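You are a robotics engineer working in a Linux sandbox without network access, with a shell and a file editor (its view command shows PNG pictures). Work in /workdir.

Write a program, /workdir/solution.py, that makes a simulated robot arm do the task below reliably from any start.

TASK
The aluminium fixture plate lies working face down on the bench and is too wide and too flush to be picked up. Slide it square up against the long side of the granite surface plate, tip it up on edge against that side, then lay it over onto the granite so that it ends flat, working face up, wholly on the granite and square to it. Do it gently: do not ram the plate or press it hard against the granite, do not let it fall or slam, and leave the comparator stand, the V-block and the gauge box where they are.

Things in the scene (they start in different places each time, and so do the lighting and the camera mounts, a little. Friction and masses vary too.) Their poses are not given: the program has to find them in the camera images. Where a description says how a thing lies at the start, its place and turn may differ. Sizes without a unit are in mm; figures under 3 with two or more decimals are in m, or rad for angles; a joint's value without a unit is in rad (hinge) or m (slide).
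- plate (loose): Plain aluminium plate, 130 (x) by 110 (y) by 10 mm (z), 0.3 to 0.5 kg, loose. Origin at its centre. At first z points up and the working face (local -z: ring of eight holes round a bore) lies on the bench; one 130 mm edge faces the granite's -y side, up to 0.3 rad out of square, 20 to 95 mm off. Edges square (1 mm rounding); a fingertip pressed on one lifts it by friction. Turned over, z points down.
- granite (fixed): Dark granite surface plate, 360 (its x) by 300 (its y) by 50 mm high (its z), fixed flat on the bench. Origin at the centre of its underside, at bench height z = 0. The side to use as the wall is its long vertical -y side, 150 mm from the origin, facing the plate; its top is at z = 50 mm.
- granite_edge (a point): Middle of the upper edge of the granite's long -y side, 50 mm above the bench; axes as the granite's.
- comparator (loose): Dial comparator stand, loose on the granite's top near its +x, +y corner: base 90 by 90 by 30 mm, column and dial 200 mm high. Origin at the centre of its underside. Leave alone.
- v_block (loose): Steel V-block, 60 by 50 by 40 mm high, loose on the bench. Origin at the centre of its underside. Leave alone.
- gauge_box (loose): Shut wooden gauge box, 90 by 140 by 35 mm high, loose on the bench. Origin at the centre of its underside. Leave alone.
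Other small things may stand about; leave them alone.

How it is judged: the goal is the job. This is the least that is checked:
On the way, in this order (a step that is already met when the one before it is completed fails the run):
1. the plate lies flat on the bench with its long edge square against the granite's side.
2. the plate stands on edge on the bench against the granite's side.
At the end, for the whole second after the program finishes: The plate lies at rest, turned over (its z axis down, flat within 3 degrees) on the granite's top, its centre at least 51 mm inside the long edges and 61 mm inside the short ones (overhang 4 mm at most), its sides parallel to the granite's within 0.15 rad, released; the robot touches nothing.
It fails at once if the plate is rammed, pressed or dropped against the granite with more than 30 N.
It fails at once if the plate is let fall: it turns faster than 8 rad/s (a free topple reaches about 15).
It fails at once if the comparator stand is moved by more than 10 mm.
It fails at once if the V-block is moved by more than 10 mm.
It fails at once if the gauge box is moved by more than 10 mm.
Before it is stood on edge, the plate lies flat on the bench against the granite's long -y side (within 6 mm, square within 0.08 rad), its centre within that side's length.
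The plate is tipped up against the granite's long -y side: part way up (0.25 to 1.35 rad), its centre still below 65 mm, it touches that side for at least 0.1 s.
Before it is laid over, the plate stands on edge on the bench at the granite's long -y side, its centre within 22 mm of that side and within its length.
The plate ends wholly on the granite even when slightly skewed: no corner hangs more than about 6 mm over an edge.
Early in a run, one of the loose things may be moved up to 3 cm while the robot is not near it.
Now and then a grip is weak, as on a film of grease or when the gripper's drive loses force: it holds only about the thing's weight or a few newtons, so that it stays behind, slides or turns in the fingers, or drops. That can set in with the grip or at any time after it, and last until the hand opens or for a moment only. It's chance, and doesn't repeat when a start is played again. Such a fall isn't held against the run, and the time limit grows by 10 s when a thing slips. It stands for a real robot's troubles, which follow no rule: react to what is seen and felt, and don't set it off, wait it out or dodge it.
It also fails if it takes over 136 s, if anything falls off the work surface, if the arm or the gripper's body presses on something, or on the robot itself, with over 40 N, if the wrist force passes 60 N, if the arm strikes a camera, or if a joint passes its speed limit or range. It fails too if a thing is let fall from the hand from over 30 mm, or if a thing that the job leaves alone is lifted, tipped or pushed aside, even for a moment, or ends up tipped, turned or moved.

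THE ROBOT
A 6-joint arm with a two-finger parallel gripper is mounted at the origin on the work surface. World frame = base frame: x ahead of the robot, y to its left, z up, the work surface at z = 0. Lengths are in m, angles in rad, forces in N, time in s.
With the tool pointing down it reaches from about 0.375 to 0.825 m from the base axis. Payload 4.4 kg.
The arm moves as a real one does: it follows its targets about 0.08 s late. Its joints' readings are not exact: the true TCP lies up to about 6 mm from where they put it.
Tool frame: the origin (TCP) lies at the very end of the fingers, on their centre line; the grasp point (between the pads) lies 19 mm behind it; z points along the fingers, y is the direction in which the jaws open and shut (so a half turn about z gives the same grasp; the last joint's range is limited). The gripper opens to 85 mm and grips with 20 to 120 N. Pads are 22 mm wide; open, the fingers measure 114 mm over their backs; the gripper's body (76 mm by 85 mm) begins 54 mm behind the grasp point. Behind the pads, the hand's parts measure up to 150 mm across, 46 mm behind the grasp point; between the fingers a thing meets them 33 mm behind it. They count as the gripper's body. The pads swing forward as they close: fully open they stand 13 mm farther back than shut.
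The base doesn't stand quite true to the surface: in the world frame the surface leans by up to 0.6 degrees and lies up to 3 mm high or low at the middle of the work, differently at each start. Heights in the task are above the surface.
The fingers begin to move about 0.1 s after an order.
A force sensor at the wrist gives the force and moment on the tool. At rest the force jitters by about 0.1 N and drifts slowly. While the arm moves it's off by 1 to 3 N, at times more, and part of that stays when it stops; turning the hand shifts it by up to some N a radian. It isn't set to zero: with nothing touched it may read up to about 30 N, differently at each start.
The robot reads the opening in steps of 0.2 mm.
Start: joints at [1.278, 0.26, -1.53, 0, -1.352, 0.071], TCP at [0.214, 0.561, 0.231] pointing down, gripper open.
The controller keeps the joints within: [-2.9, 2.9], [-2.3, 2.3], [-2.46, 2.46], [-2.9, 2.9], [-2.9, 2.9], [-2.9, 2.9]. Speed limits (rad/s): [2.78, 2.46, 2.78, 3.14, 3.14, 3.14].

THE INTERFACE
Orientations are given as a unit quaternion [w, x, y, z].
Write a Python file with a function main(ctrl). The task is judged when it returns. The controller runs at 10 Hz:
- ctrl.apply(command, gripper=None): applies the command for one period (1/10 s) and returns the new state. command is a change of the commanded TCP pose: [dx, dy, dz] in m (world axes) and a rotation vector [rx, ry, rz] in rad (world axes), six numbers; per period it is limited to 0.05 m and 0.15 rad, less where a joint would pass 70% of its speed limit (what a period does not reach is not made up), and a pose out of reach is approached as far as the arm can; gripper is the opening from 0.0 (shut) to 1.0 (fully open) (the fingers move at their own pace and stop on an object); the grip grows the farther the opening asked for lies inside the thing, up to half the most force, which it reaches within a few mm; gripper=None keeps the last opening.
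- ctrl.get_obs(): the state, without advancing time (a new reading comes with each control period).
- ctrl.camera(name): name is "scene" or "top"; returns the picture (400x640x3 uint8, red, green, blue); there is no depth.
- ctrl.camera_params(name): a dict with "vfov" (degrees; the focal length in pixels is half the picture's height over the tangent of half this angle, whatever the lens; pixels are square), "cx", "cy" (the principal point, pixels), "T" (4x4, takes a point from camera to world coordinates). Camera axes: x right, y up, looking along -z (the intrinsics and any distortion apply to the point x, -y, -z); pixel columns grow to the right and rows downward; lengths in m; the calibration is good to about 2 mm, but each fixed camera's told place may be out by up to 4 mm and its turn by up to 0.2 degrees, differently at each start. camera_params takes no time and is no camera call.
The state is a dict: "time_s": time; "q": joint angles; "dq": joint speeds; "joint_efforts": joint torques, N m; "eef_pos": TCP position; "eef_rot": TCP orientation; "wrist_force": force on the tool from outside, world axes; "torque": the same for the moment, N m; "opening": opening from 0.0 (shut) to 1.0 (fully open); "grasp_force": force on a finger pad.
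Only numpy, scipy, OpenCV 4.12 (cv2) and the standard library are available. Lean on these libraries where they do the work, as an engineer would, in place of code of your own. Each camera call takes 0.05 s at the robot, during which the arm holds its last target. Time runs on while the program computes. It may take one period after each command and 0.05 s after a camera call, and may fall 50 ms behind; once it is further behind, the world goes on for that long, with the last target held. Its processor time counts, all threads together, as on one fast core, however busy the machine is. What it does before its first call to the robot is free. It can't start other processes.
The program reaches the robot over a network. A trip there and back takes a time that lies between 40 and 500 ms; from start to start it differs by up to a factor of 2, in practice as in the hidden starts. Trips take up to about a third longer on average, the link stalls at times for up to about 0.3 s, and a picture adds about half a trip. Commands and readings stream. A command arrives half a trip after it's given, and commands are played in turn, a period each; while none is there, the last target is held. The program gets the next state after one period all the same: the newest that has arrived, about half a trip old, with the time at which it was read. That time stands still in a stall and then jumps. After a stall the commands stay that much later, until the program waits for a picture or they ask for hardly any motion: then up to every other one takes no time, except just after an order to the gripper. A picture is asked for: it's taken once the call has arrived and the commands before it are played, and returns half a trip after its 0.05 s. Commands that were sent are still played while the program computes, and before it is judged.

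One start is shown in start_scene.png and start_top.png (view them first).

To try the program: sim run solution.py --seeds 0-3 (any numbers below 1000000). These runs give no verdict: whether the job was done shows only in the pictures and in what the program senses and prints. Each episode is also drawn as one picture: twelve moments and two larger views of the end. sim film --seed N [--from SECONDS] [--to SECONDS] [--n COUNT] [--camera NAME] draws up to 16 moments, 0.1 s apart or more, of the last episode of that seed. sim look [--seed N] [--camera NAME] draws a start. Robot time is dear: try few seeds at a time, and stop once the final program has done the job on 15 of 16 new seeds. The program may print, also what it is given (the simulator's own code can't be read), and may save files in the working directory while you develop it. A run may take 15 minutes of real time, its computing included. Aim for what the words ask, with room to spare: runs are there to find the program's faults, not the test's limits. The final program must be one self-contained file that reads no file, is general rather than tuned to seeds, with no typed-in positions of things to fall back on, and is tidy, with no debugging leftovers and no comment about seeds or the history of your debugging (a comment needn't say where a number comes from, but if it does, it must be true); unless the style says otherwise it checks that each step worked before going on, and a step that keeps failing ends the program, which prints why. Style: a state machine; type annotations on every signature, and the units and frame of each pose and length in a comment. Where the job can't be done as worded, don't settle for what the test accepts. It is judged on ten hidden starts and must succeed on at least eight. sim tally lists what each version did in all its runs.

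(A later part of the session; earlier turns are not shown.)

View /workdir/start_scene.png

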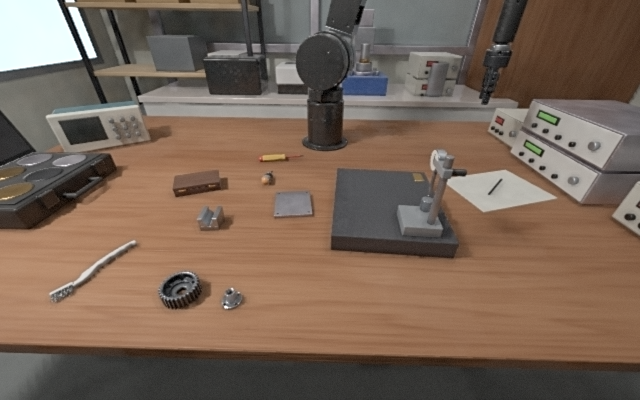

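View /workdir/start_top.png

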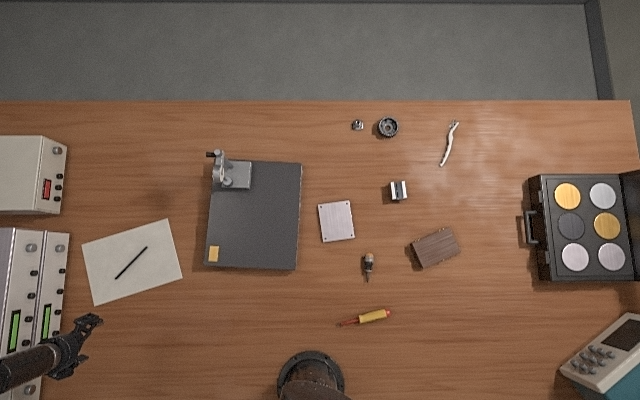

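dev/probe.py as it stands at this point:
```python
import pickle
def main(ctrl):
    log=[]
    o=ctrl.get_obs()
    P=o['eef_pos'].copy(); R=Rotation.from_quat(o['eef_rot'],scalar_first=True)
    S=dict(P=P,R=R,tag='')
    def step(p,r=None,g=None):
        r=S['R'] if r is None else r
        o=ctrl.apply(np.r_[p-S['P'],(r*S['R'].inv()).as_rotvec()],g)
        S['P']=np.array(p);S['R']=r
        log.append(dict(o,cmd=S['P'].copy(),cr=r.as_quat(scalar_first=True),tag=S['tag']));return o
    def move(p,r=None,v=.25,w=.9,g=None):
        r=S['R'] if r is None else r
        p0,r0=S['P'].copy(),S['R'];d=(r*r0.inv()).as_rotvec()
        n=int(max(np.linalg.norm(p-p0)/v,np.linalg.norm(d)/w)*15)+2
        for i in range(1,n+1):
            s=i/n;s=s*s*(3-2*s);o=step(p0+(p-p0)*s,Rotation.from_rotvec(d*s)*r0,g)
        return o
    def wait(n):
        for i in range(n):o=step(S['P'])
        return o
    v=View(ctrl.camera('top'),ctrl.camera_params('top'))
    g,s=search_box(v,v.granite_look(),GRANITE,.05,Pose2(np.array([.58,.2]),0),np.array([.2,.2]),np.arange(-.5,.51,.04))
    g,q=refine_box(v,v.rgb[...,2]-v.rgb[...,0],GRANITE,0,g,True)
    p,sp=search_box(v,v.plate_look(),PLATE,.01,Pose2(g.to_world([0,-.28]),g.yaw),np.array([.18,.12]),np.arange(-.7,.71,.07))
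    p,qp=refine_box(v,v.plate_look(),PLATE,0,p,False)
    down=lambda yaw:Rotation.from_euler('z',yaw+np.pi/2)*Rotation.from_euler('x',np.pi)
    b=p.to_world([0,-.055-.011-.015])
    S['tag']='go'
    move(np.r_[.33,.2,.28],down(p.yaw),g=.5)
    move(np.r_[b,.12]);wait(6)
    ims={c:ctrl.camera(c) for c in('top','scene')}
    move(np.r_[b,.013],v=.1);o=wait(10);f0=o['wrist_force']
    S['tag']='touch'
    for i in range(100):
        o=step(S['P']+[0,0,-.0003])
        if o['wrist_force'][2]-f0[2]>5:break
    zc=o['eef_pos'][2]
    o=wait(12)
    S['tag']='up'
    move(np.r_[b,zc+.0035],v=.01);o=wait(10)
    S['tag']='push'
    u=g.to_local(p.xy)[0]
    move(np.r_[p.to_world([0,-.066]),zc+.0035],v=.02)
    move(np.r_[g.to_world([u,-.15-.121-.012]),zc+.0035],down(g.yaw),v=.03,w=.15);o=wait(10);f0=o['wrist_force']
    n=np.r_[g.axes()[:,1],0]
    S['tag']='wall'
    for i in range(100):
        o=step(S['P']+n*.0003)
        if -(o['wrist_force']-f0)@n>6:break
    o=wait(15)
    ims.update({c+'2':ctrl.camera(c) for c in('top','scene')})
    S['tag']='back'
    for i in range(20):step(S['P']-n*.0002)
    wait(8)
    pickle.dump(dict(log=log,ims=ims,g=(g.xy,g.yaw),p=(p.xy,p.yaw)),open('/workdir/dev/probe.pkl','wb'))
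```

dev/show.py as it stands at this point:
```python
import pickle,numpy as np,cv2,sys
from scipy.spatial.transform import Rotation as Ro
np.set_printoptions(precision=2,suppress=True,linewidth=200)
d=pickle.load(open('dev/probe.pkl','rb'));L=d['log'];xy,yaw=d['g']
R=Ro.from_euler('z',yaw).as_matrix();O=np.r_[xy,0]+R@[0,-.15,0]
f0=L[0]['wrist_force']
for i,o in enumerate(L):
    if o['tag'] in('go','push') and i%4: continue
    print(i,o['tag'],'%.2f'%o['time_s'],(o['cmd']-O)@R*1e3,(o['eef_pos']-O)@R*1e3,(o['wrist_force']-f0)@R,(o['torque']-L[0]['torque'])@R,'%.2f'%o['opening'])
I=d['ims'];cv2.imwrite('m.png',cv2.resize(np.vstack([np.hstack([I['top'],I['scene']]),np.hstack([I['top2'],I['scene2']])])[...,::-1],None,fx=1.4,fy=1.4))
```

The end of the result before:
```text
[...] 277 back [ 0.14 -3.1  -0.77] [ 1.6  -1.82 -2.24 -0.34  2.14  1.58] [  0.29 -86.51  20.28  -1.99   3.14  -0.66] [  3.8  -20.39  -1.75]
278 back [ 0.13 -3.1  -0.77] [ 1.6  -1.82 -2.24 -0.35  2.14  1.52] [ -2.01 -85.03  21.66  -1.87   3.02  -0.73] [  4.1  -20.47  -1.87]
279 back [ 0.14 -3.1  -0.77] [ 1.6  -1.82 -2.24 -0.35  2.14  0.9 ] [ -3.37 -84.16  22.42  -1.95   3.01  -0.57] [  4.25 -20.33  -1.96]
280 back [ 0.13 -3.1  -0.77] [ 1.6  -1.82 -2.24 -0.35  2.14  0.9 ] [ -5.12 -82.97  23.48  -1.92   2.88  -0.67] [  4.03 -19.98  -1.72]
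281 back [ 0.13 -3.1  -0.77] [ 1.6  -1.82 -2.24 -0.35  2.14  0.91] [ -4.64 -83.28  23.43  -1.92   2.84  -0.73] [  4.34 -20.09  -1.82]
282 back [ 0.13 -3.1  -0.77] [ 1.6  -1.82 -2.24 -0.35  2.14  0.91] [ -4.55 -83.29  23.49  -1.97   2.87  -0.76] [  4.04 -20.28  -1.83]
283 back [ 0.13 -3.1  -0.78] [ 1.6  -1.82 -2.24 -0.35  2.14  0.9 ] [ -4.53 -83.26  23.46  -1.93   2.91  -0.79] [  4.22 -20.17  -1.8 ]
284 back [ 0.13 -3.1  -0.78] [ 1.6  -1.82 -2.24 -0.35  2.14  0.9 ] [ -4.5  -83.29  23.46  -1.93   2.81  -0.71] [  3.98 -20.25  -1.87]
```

```bash
cd /workdir && python3 - <<'E'
s=open('dev/probe.py').read()
s=s.replace("yaw+np.pi/2)","yaw)").replace("-.055-.011-.015","-.055-.03-.02").replace("g=.5","g=.3")
s=s.replace("ims={c:ctrl.camera(c) for c in('top','scene')}","ims={}")
s=s.replace("np.r_[b,.013]","np.r_[b,.004]").replace("zc+.0035],v=.01);o=wait(10)","zc+.012],v=.02);move(np.r_[b,zc+.002],v=.02);o=wait(3)")
s=s.replace("p.to_world([0,-.066])","p.to_world([0,-.08])").replace("-.15-.121-.012","-.15-.11-.027-.014")
s=s.replace("for i in range(100):\n        o=step(S['P']+n*.0003)\n        if -(o['wrist_force']-f0)@n>6:break","for i in range(90):\n        o=step(S['P']+n*.0002)\n        if -(o['wrist_force']-f0)@n>9:break")
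s=s.replace("o=wait(15)","o=wait(8)").replace("for i in range(20):step(S['P']-n*.0002)\n    wait(8)","")
s=s.replace("{c+'2':ctrl.camera(c) for c in('top','scene')}","{'scene':ctrl.camera('scene')}")
open('dev/probe2.py','w').write(s)
E
cat dev/vis.py dev/probe2.py > dev/p2.py; sim run dev/p2.py --seeds 1; python3 dev/show.py 2>/dev/null | grep -v " go "; python3 -c "
import pickle,cv2
I=pickle.load(open('dev/probe.pkl','rb'))['ims']['scene'];cv2.imwrite('m.png',cv2.resize(I[130:260,230:380,::-1],None,fx=6,fy=6,interpolation=cv2.INTER_CUBIC))"
```

View /workdir/m.png

```text
seed 1: ran (29.83 s, 0.19 s of it while the program computed)
  peaks (forces smoothed over 0.04 s; joint_speed as a share of its limit): {'wrist_N': 23.68, 'joint_speed': 0.18}
  printed:
       grow -0.9 [-0.6, 0.4]   grow -0.2 [0.1, -0.3]
seed 1 drawn, picture: /workdir/pics/film_10_1.png
1 run
92 touch 9.80 [ -31.83 -230.65    3.7 ] [ -31.9  -230.46    4.2 ] [-1.53 -0.    0.49] [ 0.09  0.05 -0.04] 0.30
93 touch 9.89 [ -31.83 -230.65    3.4 ] [ -31.9  -230.46    4.2 ] [-1.19 -0.1   0.49] [ 0.12  0.04 -0.06] 0.30
94 touch 9.99 [ -31.83 -230.65    3.1 ] [ -31.9  -230.46    4.2 ] [-1.6  -0.01  0.38] [ 0.1   0.04 -0.05] 0.30
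95 touch 10.07 [ -31.83 -230.65    2.8 ] [ -31.9  -230.46    4.2 ] [-1.39  0.15  0.29] [ 0.1   0.04 -0.05] 0.30
96 touch 10.22 [ -31.83 -230.65    2.5 ] [ -31.9  -230.46    4.2 ] [-1.39  0.01  0.44] [ 0.1   0.04 -0.05] 0.30
97 touch 10.32 [ -31.83 -230.65    2.2 ] [ -31.9  -230.46    4.2 ] [-1.39  0.03  0.53] [ 0.09  0.03 -0.06] 0.30
98 touch 10.42 [ -31.83 -230.65    1.9 ] [ -31.37 -230.7     4.2 ] [-1.21  0.14  0.28] [ 0.1   0.04 -0.05] 0.30
99 touch 10.52 [ -31.83 -230.65    1.6 ] [ -31.27 -230.75    4.2 ] [-1.38 -0.05  0.57] [ 0.11  0.04 -0.06] 0.30
100 touch 10.53 [ -31.83 -230.65    1.3 ] [ -31.25 -230.75    4.2 ] [-1.28 -0.02  0.24] [ 0.1   0.03 -0.05] 0.30
101 touch 10.62 [ -31.83 -230.65    1.  ] [ -31.12 -230.81    4.2 ] [-1.3   0.04  0.3 ] [ 0.08  0.02 -0.05] 0.30
102 touch 10.79 [ -31.83 -230.65    0.7 ] [ -30.74 -230.98    4.17] [-1.27  0.04  0.62] [ 0.1   0.04 -0.05] 0.30
103 touch 10.89 [ -31.83 -230.65    0.4 ] [ -30.89 -230.91    3.55] [-1.32  0.25  0.32] [ 0.1   0.04 -0.06] 0.30
104 touch 11.02 [ -31.83 -230.65    0.1 ] [ -31.24 -230.32    2.25] [-1.46  0.14  0.39] [ 0.11  0.04 -0.06] 0.30
105 touch 11.09 [ -31.83 -230.65   -0.2 ] [ -31.41 -230.25    1.7 ] [-1.51 -0.03  0.32] [ 0.11  0.03 -0.06] 0.30
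106 touch 11.20 [ -31.83 -230.65   -0.5 ] [ -31.47 -230.22    1.33] [-1.28  0.1   0.33] [ 0.09  0.04 -0.05] 0.30
107 touch 11.32 [ -31.83 -230.65   -0.8 ] [ -31.35 -230.28    1.19] [-1.23 -0.01  0.31] [ 0.11  0.04 -0.06] 0.30
108 touch 11.39 [ -31.83 -230.65   -1.1 ] [ -31.36 -230.27    1.04] [-1.04 -0.06  0.27] [ 0.08  0.02 -0.06] 0.30
109 touch 11.47 [ -31.83 -230.65   -1.4 ] [ -31.9  -230.03    0.43] [-1.42 -0.14  0.22] [ 0.08  0.05 -0.05] 0.30
110 touch 11.61 [ -31.83 -230.65   -1.7 ] [ -32.21 -229.89   -0.27] [-1.63  0.15  0.35] [ 0.11  0.02 -0.06] 0.30
111 touch 11.70 [ -31.83 -230.65   -2.  ] [ -32.14 -229.93   -0.71] [-2.18 -0.03  6.76] [ 0.01  0.19 -0.09] 0.30
112 touch 11.80 [ -31.83 -230.65   -2.  ] [ -32.15 -229.94   -0.8 ] [-2.23  0.37 20.12] [ 0.03  0.23 -0.05] 0.30
113 touch 11.90 [ -31.83 -230.65   -2.  ] [ -32.15 -229.94   -0.8 ] [-2.21  0.62 20.1 ] [ 0.02  0.25 -0.07] 0.30
114 touch 12.00 [ -31.83 -230.65   -2.  ] [ -32.15 -229.94   -0.8 ] [-2.1   0.21 19.96] [ 0.01  0.27 -0.06] 0.30
115 touch 12.11 [ -31.83 -230.65   -2.  ] [ -32.1  -229.96   -0.82] [-7.44  2.28 23.11] [ 0.41  1.25 -0.08] 0.30
116 touch 12.22 [ -31.83 -230.65   -2.  ] [ -32.1  -229.96   -0.81] [-7.16  2.46 23.08] [ 0.39  1.27 -0.09] 0.30
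117 touch 12.31 [ -31.83 -230.65   -2.  ] [ -32.1  -229.96   -0.81] [-7.28  2.56 23.03] [ 0.4   1.24 -0.09] 0.30
118 touch 12.41 [ -31.83 -230.65   -2.  ] [ -32.1  -229.96   -0.82] [-7.41  2.44 23.16] [ 0.38  1.24 -0.08] 0.30
119 touch 12.52 [ -31.83 -230.65   -2.  ] [ -32.1  -229.96   -0.82] [-7.34  2.52 23.12] [ 0.41  1.24 -0.07] 0.30
120 touch 12.62 [ -31.83 -230.65   -2.  ] [ -32.1  -229.96   -0.81] [-7.19  2.38 23.23] [ 0.39  1.25 -0.09] 0.30
121 touch 12.72 [ -31.83 -230.65   -2.  ] [ -32.1  -229.96   -0.82] [-7.29  2.46 23.03] [ 0.41  1.25 -0.05] 0.30
122 touch 12.78 [ -31.83 -230.65   -2.  ] [ -32.1  -229.96   -0.82] [-7.31  2.55 23.17] [ 0.4   1.24 -0.06] 0.30
123 touch 12.89 [ -31.83 -230.65   -2.  ] [ -32.1  -229.96   -0.82] [-7.24  2.35 23.03] [ 0.41  1.26 -0.08] 0.30
124 up 13.03 [ -31.83 -230.65   -1.69] [ -32.1  -229.96   -0.82] [-7.39  2.56 23.2 ] [ 0.4   1.26 -0.08] 0.30
125 up 13.12 [ -31.83 -230.65   -0.84] [ -32.1  -229.96   -0.82] [-7.14  2.41 23.15] [ 0.42  1.25 -0.08] 0.30
126 up 13.22 [ -31.83 -230.65    0.43] [ -32.1  -229.96   -0.82] [-7.15  2.22 23.28] [ 0.41  1.25 -0.06] 0.30
127 up 13.32 [ -31.83 -230.65    1.99] [ -32.1  -229.96   -0.82] [-7.18  2.43 23.04] [ 0.39  1.23 -0.08] 0.30
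128 up 13.43 [ -31.83 -230.65    3.74] [ -32.1  -229.96   -0.82] [-7.17  2.45 22.96] [ 0.4   1.25 -0.09] 0.30
129 up 13.53 [ -31.83 -230.65    5.55] [ -32.1  -229.96   -0.82] [-7.25  2.48 23.02] [ 0.4   1.24 -0.06] 0.30
130 up 13.61 [ -31.83 -230.65    7.3 ] [ -32.1  -229.96   -0.82] [-7.13  2.43 23.12] [ 0.42  1.26 -0.08] 0.30
131 up 13.71 [ -31.83 -230.65    8.86] [ -32.1  -229.96   -0.82] [-7.32  2.37 23.09] [ 0.4   1.26 -0.07] 0.30
132 up 13.79 [ -31.83 -230.65   10.13] [ -32.1  -229.96   -0.81] [-7.17  2.56 23.  ] [ 0.41  1.24 -0.09] 0.30
133 up 13.91 [ -31.83 -230.65   10.98] [ -32.17 -229.91   -0.66] [-0.81 -0.33  3.68] [-0.02 -0.04 -0.06] 0.30
134 up 14.03 [ -31.83 -230.65   11.29] [ -33.18 -229.45    0.45] [-1.47 -0.16 -0.17] [ 0.1   0.04 -0.07] 0.30
135 up 14.12 [ -31.83 -230.65   10.95] [ -33.63 -229.24    3.22] [-1.25  0.22  0.21] [ 0.1   0.05 -0.04] 0.30
136 up 14.22 [ -31.83 -230.65   10.03] [ -33.13 -229.47    6.74] [-1.46 -0.11  0.37] [ 0.11  0.03 -0.04] 0.30
137 up 14.32 [ -31.83 -230.65    8.7 ] [ -32.5  -229.75    9.97] [-1.65  0.15  0.41] [ 0.11  0.05 -0.06] 0.30
138 up 14.33 [ -31.83 -230.65    7.12] [ -32.43 -229.78   10.36] [-1.62 -0.13  0.56] [ 0.12  0.05 -0.05] 0.30
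139 up 14.43 [ -31.83 -230.65    5.46] [ -32.27 -229.85   11.48] [-1.41  0.09  0.22] [ 0.1   0.03 -0.06] 0.30
140 up 14.61 [ -31.83 -230.65    3.88] [ -32.28 -229.85   11.47] [-1.72  0.18  0.24] [ 0.09  0.04 -0.06] 0.30
141 up 14.72 [ -31.83 -230.65    2.55] [ -32.38 -229.81   11.25] [-1.55  0.1   0.33] [ 0.1   0.04 -0.05] 0.30
142 up 14.82 [ -31.83 -230.65    1.63] [ -32.95 -229.55    9.42] [-1.54 -0.1   0.57] [ 0.11  0.06 -0.07] 0.30
143 up 14.93 [ -31.83 -230.65    1.29] [ -32.77 -229.63    6.18] [-1.53 -0.15  0.36] [ 0.11  0.03 -0.06] 0.30
144 up 15.01 [ -31.83 -230.65    1.29] [ -33.14 -229.47    3.52] [-1.5  -0.39  0.46] [ 0.09  0.03 -0.05] 0.30
145 up 15.12 [ -31.83 -230.65    1.29] [ -33.25 -229.41    1.3 ] [-1.76  0.06  0.24] [ 0.1   0.04 -0.06] 0.30
146 up 15.21 [ -31.83 -230.65    1.29] [ -33.05 -229.5     0.7 ] [-1.61 -0.11  0.15] [ 0.09  0.03 -0.05] 0.30
148 push 15.39 [ -31.8  -229.95    1.33] [ -32.16 -229.91    1.14] [-1.35 -0.06  0.45] [ 0.07  0.04 -0.06] 0.30
152 push 15.79 [ -31.56 -225.26    1.61] [ -31.43 -230.24    1.54] [-1.33  0.01  0.27] [ 0.1   0.03 -0.05] 0.30
156 push 16.22 [ -31.2  -218.17    2.04] [ -29.2  -227.27    2.59] [-1.6  -0.14  0.25] [ 0.12  0.03 -0.05] 0.30
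160 push 16.59 [ -30.84 -211.08    2.46] [ -30.66 -218.92    3.13] [-1.48  0.17  0.33] [ 0.12  0.03 -0.06] 0.30
164 push 17.00 [ -30.61 -206.38    2.75] [ -30.72 -211.42    3.02] [-1.47 -1.11 -0.3 ] [-0.12  0.05 -0.06] 0.30
168 push 17.38 [ -30.52 -204.94    2.79] [ -30.5  -206.58    3.34] [-1.4  -0.56 -0.94] [-0.05  0.07 -0.05] 0.30
172 push 17.82 [ -30.12 -199.63    2.79] [ -30.33 -205.03    3.38] [-1.43 -0.99  1.21] [-0.1   0.08 -0.05] 0.30
176 push 18.21 [ -29.46 -190.66    2.79] [ -30.03 -199.85    3.39] [-1.36 -0.87  0.21] [-0.09  0.02 -0.08] 0.30
180 push 18.62 [ -28.66 -179.76    2.79] [ -29.34 -190.83    3.4 ] [-1.11 -0.7   0.17] [-0.1   0.03 -0.08] 0.30
184 push 18.97 [ -27.84 -168.63    2.79] [ -28.64 -181.37    3.41] [-1.4  -0.89  0.05] [-0.09  0.05 -0.06] 0.30
188 push 19.41 [ -27.13 -159.02    2.79] [ -27.73 -169.05    3.41] [-1.27 -1.12  0.13] [-0.08  0.04 -0.08] 0.30
192 push 19.82 [ -26.65 -152.63    2.79] [ -26.99 -159.14    3.41] [-1.21 -1.13  0.36] [-0.08  0.03 -0.05] 0.30
196 push 20.17 [ -26.53 -151.      2.79] [ -26.55 -153.21    3.41] [-1.41 -0.74  0.47] [-0.07  0.04 -0.07] 0.30
200 push 20.56 [ -26.53 -151.      2.79] [ -26.38 -150.84    3.41] [-1.53 -1.18  0.61] [-0.09  0.04 -0.06] 0.30
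204 push 20.98 [ -26.53 -151.      2.79] [ -26.38 -150.84    3.41] [-1.39 -0.97  0.92] [-0.08  0.04 -0.05] 0.30
206 wall 21.21 [ -26.53 -150.8     2.79] [ -26.38 -150.84    3.41] [-1.32 -1.04  1.07] [-0.09  0.05 -0.07] 0.30
207 wall 21.31 [ -26.53 -150.6     2.79] [ -26.38 -150.84    3.41] [-1.36 -1.18  0.87] [-0.11  0.06 -0.06] 0.30
208 wall 21.38 [ -26.53 -150.4     2.79] [ -26.38 -150.84    3.41] [-1.37 -1.13  0.77] [-0.09  0.05 -0.05] 0.30
209 wall 21.51 [ -26.53 -150.2     2.79] [ -26.38 -150.84    3.41] [-1.36 -1.14  0.78] [-0.09  0.02 -0.07] 0.30
210 wall 21.57 [ -26.53 -150.      2.79] [ -26.36 -150.74    3.4 ] [-1.7  -1.46  1.45] [-0.1   0.06 -0.06] 0.30
211 wall 21.67 [ -26.53 -149.8     2.79] [ -26.31 -150.47    3.35] [-1.73 -1.06  1.27] [-0.08  0.07 -0.05] 0.30
212 wall 21.81 [ -26.53 -149.6     2.79] [ -26.1  -149.92    3.35] [-1.47 -1.18  1.37] [-0.09  0.07 -0.04] 0.30
213 wall 21.90 [ -26.53 -149.4     2.79] [ -26.45 -149.41    3.02] [-1.09 -0.94  1.33] [-0.1  -0.03 -0.07] 0.30
214 wall 22.02 [ -26.53 -149.2     2.79] [ -26.92 -149.02    2.95] [-1.53 -0.76 -0.3 ] [-0.09  0.03 -0.08] 0.30
215 wall 22.10 [ -26.53 -149.      2.79] [ -26.81 -148.96    3.21] [-1.51 -0.53 -0.1 ] [-0.04  0.09 -0.05] 0.30
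216 wall 22.23 [ -26.53 -148.8     2.79] [ -26.16 -148.99    3.43] [-1.02 -0.25  0.36] [ 0.09  0.02 -0.03] 0.30
217 wall 22.32 [ -26.53 -148.6     2.79] [ -26.06 -148.84    3.44] [-1.46 -0.76 -0.02] [-0.06  0.06 -0.07] 0.30
218 wall 22.43 [ -26.53 -148.4     2.79] [ -26.01 -148.7     3.44] [-1.41 -0.91  0.09] [-0.08  0.05 -0.06] 0.30
219 wall 22.43 [ -26.53 -148.2     2.79] [ -26.01 -148.7     3.44] [-1.41 -0.91  0.09] [-0.08  0.05 -0.06] 0.30
220 wall 22.52 [ -26.53 -148.      2.79] [ -25.94 -148.53    3.44] [-1.64 -1.05  0.4 ] [-0.09  0.05 -0.05] 0.30
221 wall 22.70 [ -26.53 -147.8     2.79] [ -25.82 -148.22    3.44] [-1.71 -1.01  0.29] [-0.07  0.07 -0.05] 0.30
222 wall 22.82 [ -26.53 -147.6     2.79] [ -25.97 -147.91    3.28] [-0.77 -1.    1.27] [-0.07 -0.03 -0.06] 0.30
223 wall 22.92 [ -26.53 -147.4     2.79] [ -26.61 -147.52    2.81] [-0.82 -0.86  0.99] [-0.09 -0.04 -0.07] 0.30
224 wall 22.98 [ -26.53 -147.2     2.79] [ -26.75 -147.37    2.8 ] [-1.15 -0.81  0.14] [-0.09  0.   -0.05] 0.30
225 wall 23.11 [ -26.53 -147.      2.79] [ -26.45 -147.22    3.33] [-1.55 -0.37 -0.23] [-0.05  0.07 -0.06] 0.30
226 wall 23.20 [ -26.53 -146.8     2.79] [ -26.28 -147.09    3.55] [-1.36 -0.48 -0.15] [-0.06  0.08 -0.07] 0.30
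227 wall 23.28 [ -26.53 -146.6     2.79] [ -26.21 -146.95    3.56] [-1.58 -0.37 -0.15] [-0.06  0.05 -0.05] 0.30
228 wall 23.38 [ -26.53 -146.4     2.79] [ -26.15 -146.79    3.56] [-1.52 -0.78 -0.16] [-0.08  0.04 -0.05] 0.30
229 wall 23.51 [ -26.53 -146.2     2.79] [ -26.06 -146.56    3.56] [-1.39 -0.64 -0.26] [-0.08  0.07 -0.05] 0.30
230 wall 23.62 [ -26.53 -146.      2.79] [ -26.   -146.39    3.56] [-1.45 -0.82 -0.15] [-0.07  0.07 -0.05] 0.30
231 wall 23.67 [ -26.53 -145.8     2.79] [ -25.97 -146.32    3.56] [-1.59 -0.73 -0.11] [-0.08  0.09 -0.04] 0.30
232 wall 23.77 [ -26.53 -145.6     2.79] [ -26.49 -145.96    3.17] [-0.75 -0.95  1.1 ] [-0.08 -0.04 -0.08] 0.30
233 wall 23.93 [ -26.53 -145.4     2.79] [ -26.98 -145.49    2.77] [-1.4  -1.22  1.69] [-0.09  0.03 -0.07] 0.30
234 wall 24.02 [ -26.53 -145.2     2.79] [ -26.9  -145.34    2.84] [-1.43 -0.45 -0.49] [-0.03  0.08 -0.05] 0.30
235 wall 24.12 [ -26.53 -145.      2.79] [ -26.59 -145.21    3.27] [-1.47 -0.76 -0.38] [-0.05  0.09 -0.05] 0.30
236 wall 24.23 [ -26.53 -144.8     2.79] [ -26.3  -145.07    3.67] [-1.59 -0.51 -0.17] [-0.03  0.08 -0.05] 0.30
237 wall 24.31 [ -26.53 -144.6     2.79] [ -26.19 -144.94    3.77] [-1.47 -0.73 -0.36] [-0.08  0.09 -0.05] 0.30
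238 wall 24.38 [ -26.53 -144.4     2.79] [ -26.14 -144.81    3.78] [-1.56 -0.63 -0.54] [-0.06  0.05 -0.03] 0.30
239 wall 24.43 [ -26.53 -144.2     2.79] [ -26.13 -144.87    3.8 ] [-1.21 -0.07  0.21] [ 0.09  0.05 -0.05] 0.30
240 wall 24.58 [ -26.53 -144.      2.79] [ -26.19 -144.74    3.4 ] [-0.76 -0.9   1.11] [-0.09 -0.02 -0.06] 0.30
241 wall 24.72 [ -26.53 -143.8     2.79] [ -26.66 -144.39    3.04] [-1.16 -0.78  1.2 ] [-0.1   0.03 -0.06] 0.30
242 wall 24.82 [ -26.53 -143.6     2.79] [ -26.6  -144.22    3.04] [-1.32 -0.92  1.25] [-0.09  0.05 -0.06] 0.30
243 wall 24.92 [ -26.53 -143.4     2.79] [ -26.53 -144.05    3.04] [-1.55 -0.93  1.4 ] [-0.08  0.1  -0.06] 0.30
244 wall 25.02 [ -26.53 -143.2     2.79] [ -26.46 -143.85    3.04] [-1.39 -1.25  1.35] [-0.09  0.06 -0.07] 0.30
245 wall 25.12 [ -26.53 -143.      2.79] [ -26.24 -143.69    3.32] [-1.45 -0.79 -0.13] [-0.06  0.1  -0.06] 0.30
246 wall 25.18 [ -26.53 -142.8     2.79] [ -26.05 -143.62    3.6 ] [-1.23 -0.61  0.03] [-0.05  0.08 -0.04] 0.30
247 wall 25.32 [ -26.53 -142.6     2.79] [ -25.72 -143.43    4.03] [-1.29 -0.63 -0.03] [-0.05  0.08 -0.04] 0.30
248 wall 25.42 [ -26.53 -142.4     2.79] [ -26.19 -143.09    3.69] [-1.21 -0.76  1.26] [-0.05 -0.02 -0.08] 0.30
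249 wall 25.48 [ -26.53 -142.2     2.79] [ -26.59 -142.85    3.4 ] [-1.03 -1.08  0.89] [-0.07 -0.03 -0.07] 0.30
250 wall 25.57 [ -26.53 -142.      2.79] [ -26.73 -142.64    3.27] [-1.37 -1.07  1.37] [-0.1   0.05 -0.07] 0.30
251 wall 25.72 [ -26.53 -141.8     2.79] [ -26.64 -142.4     3.27] [-1.34 -0.9   1.12] [-0.1   0.05 -0.05] 0.30
252 wall 25.82 [ -26.53 -141.6     2.79] [ -26.57 -142.21    3.27] [-1.43 -0.99  1.31] [-0.09  0.05 -0.06] 0.30
253 wall 25.91 [ -26.53 -141.4     2.79] [ -26.5  -142.04    3.27] [-1.39 -0.98  1.25] [-0.09  0.08 -0.03] 0.30
254 wall 26.02 [ -26.53 -141.2     2.79] [ -26.43 -141.84    3.27] [-1.46 -0.98  1.18] [-0.09  0.09 -0.04] 0.30
255 wall 26.10 [ -26.53 -141.      2.79] [ -26.37 -141.69    3.27] [-1.42 -1.13  1.14] [-0.1   0.08 -0.04] 0.30
256 wall 26.16 [ -26.53 -140.8     2.79] [ -26.34 -141.58    3.34] [-1.08 -1.   -0.28] [-0.05  0.03 -0.06] 0.30
257 wall 26.32 [ -26.53 -140.6     2.79] [ -26.67 -141.11    3.39] [-1.19 -0.17  0.24] [ 0.03  0.1  -0.06] 0.30
258 wall 26.43 [ -26.53 -140.4     2.79] [ -26.35 -141.01    3.51] [-1.4  -0.86 -0.39] [-0.07  0.06 -0.08] 0.30
259 wall 26.52 [ -26.53 -140.2     2.79] [ -26.29 -140.88    3.51] [-0.73 -1.2  -0.71] [-0.16 -0.04 -0.06] 0.30
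260 wall 26.59 [ -26.53 -140.      2.79] [ -26.25 -140.77    3.51] [-0.94 -1.28 -0.87] [-0.2  -0.05 -0.07] 0.30
261 wall 26.62 [ -26.53 -139.8     2.79] [ -26.22 -140.72    3.51] [-0.93 -1.49 -0.75] [-0.23 -0.04 -0.06] 0.30
262 wall 26.80 [ -26.53 -139.6     2.79] [ -26.19 -140.59    3.51] [-2.72 -5.73 -1.19] [-1.02  0.27 -0.01] 0.30
263 wall 26.80 [ -26.53 -139.4     2.79] [ -26.19 -140.59    3.51] [-2.72 -5.73 -1.19] [-1.02  0.27 -0.01] 0.30
264 wall 27.02 [ -26.53 -139.2     2.79] [ -26.14 -140.5     3.51] [-3.49 -9.62 -1.7 ] [-1.81  0.48 -0.  ] 0.30
265 wall 27.10 [ -26.53 -139.      2.79] [ -26.13 -140.46    3.51] [ -3.84 -11.15  -1.67] [-2.07  0.52  0.02] 0.30
266 wall 27.20 [ -26.53 -139.      2.79] [ -26.11 -140.43    3.52] [ -4.07 -12.67  -1.51] [-2.38  0.58  0.01] 0.30
267 wall 27.32 [ -26.53 -139.      2.79] [ -26.14 -140.35    3.41] [ -3.08 -15.3    5.04] [-2.78  0.39 -0.02] 0.30
268 wall 27.42 [ -26.53 -139.      2.79] [ -26.18 -140.3     3.57] [ -0.21 -18.14  -1.79] [-3.43 -0.16 -0.07] 0.30
269 wall 27.50 [ -26.53 -139.      2.79] [ -26.18 -140.26    3.69] [ -0.65 -19.7   -1.94] [-3.77 -0.14 -0.05] 0.30
270 wall 27.57 [ -26.53 -139.      2.79] [ -26.18 -140.25    3.73] [ -0.19 -20.4   -2.  ] [-3.89 -0.17 -0.07] 0.30
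271 wall 27.68 [ -26.53 -139.      2.79] [ -26.18 -140.25    3.73] [ -0.25 -20.53  -2.06] [-3.88 -0.17 -0.06] 0.30
272 wall 27.80 [ -26.53 -139.      2.79] [ -26.18 -140.25    3.73] [ -0.27 -20.37  -2.29] [-3.9  -0.16 -0.06] 0.30
273 wall 27.92 [ -26.53 -139.      2.79] [ -26.18 -140.25    3.73] [ -0.46 -20.39  -2.03] [-3.88 -0.16 -0.09] 0.30
```

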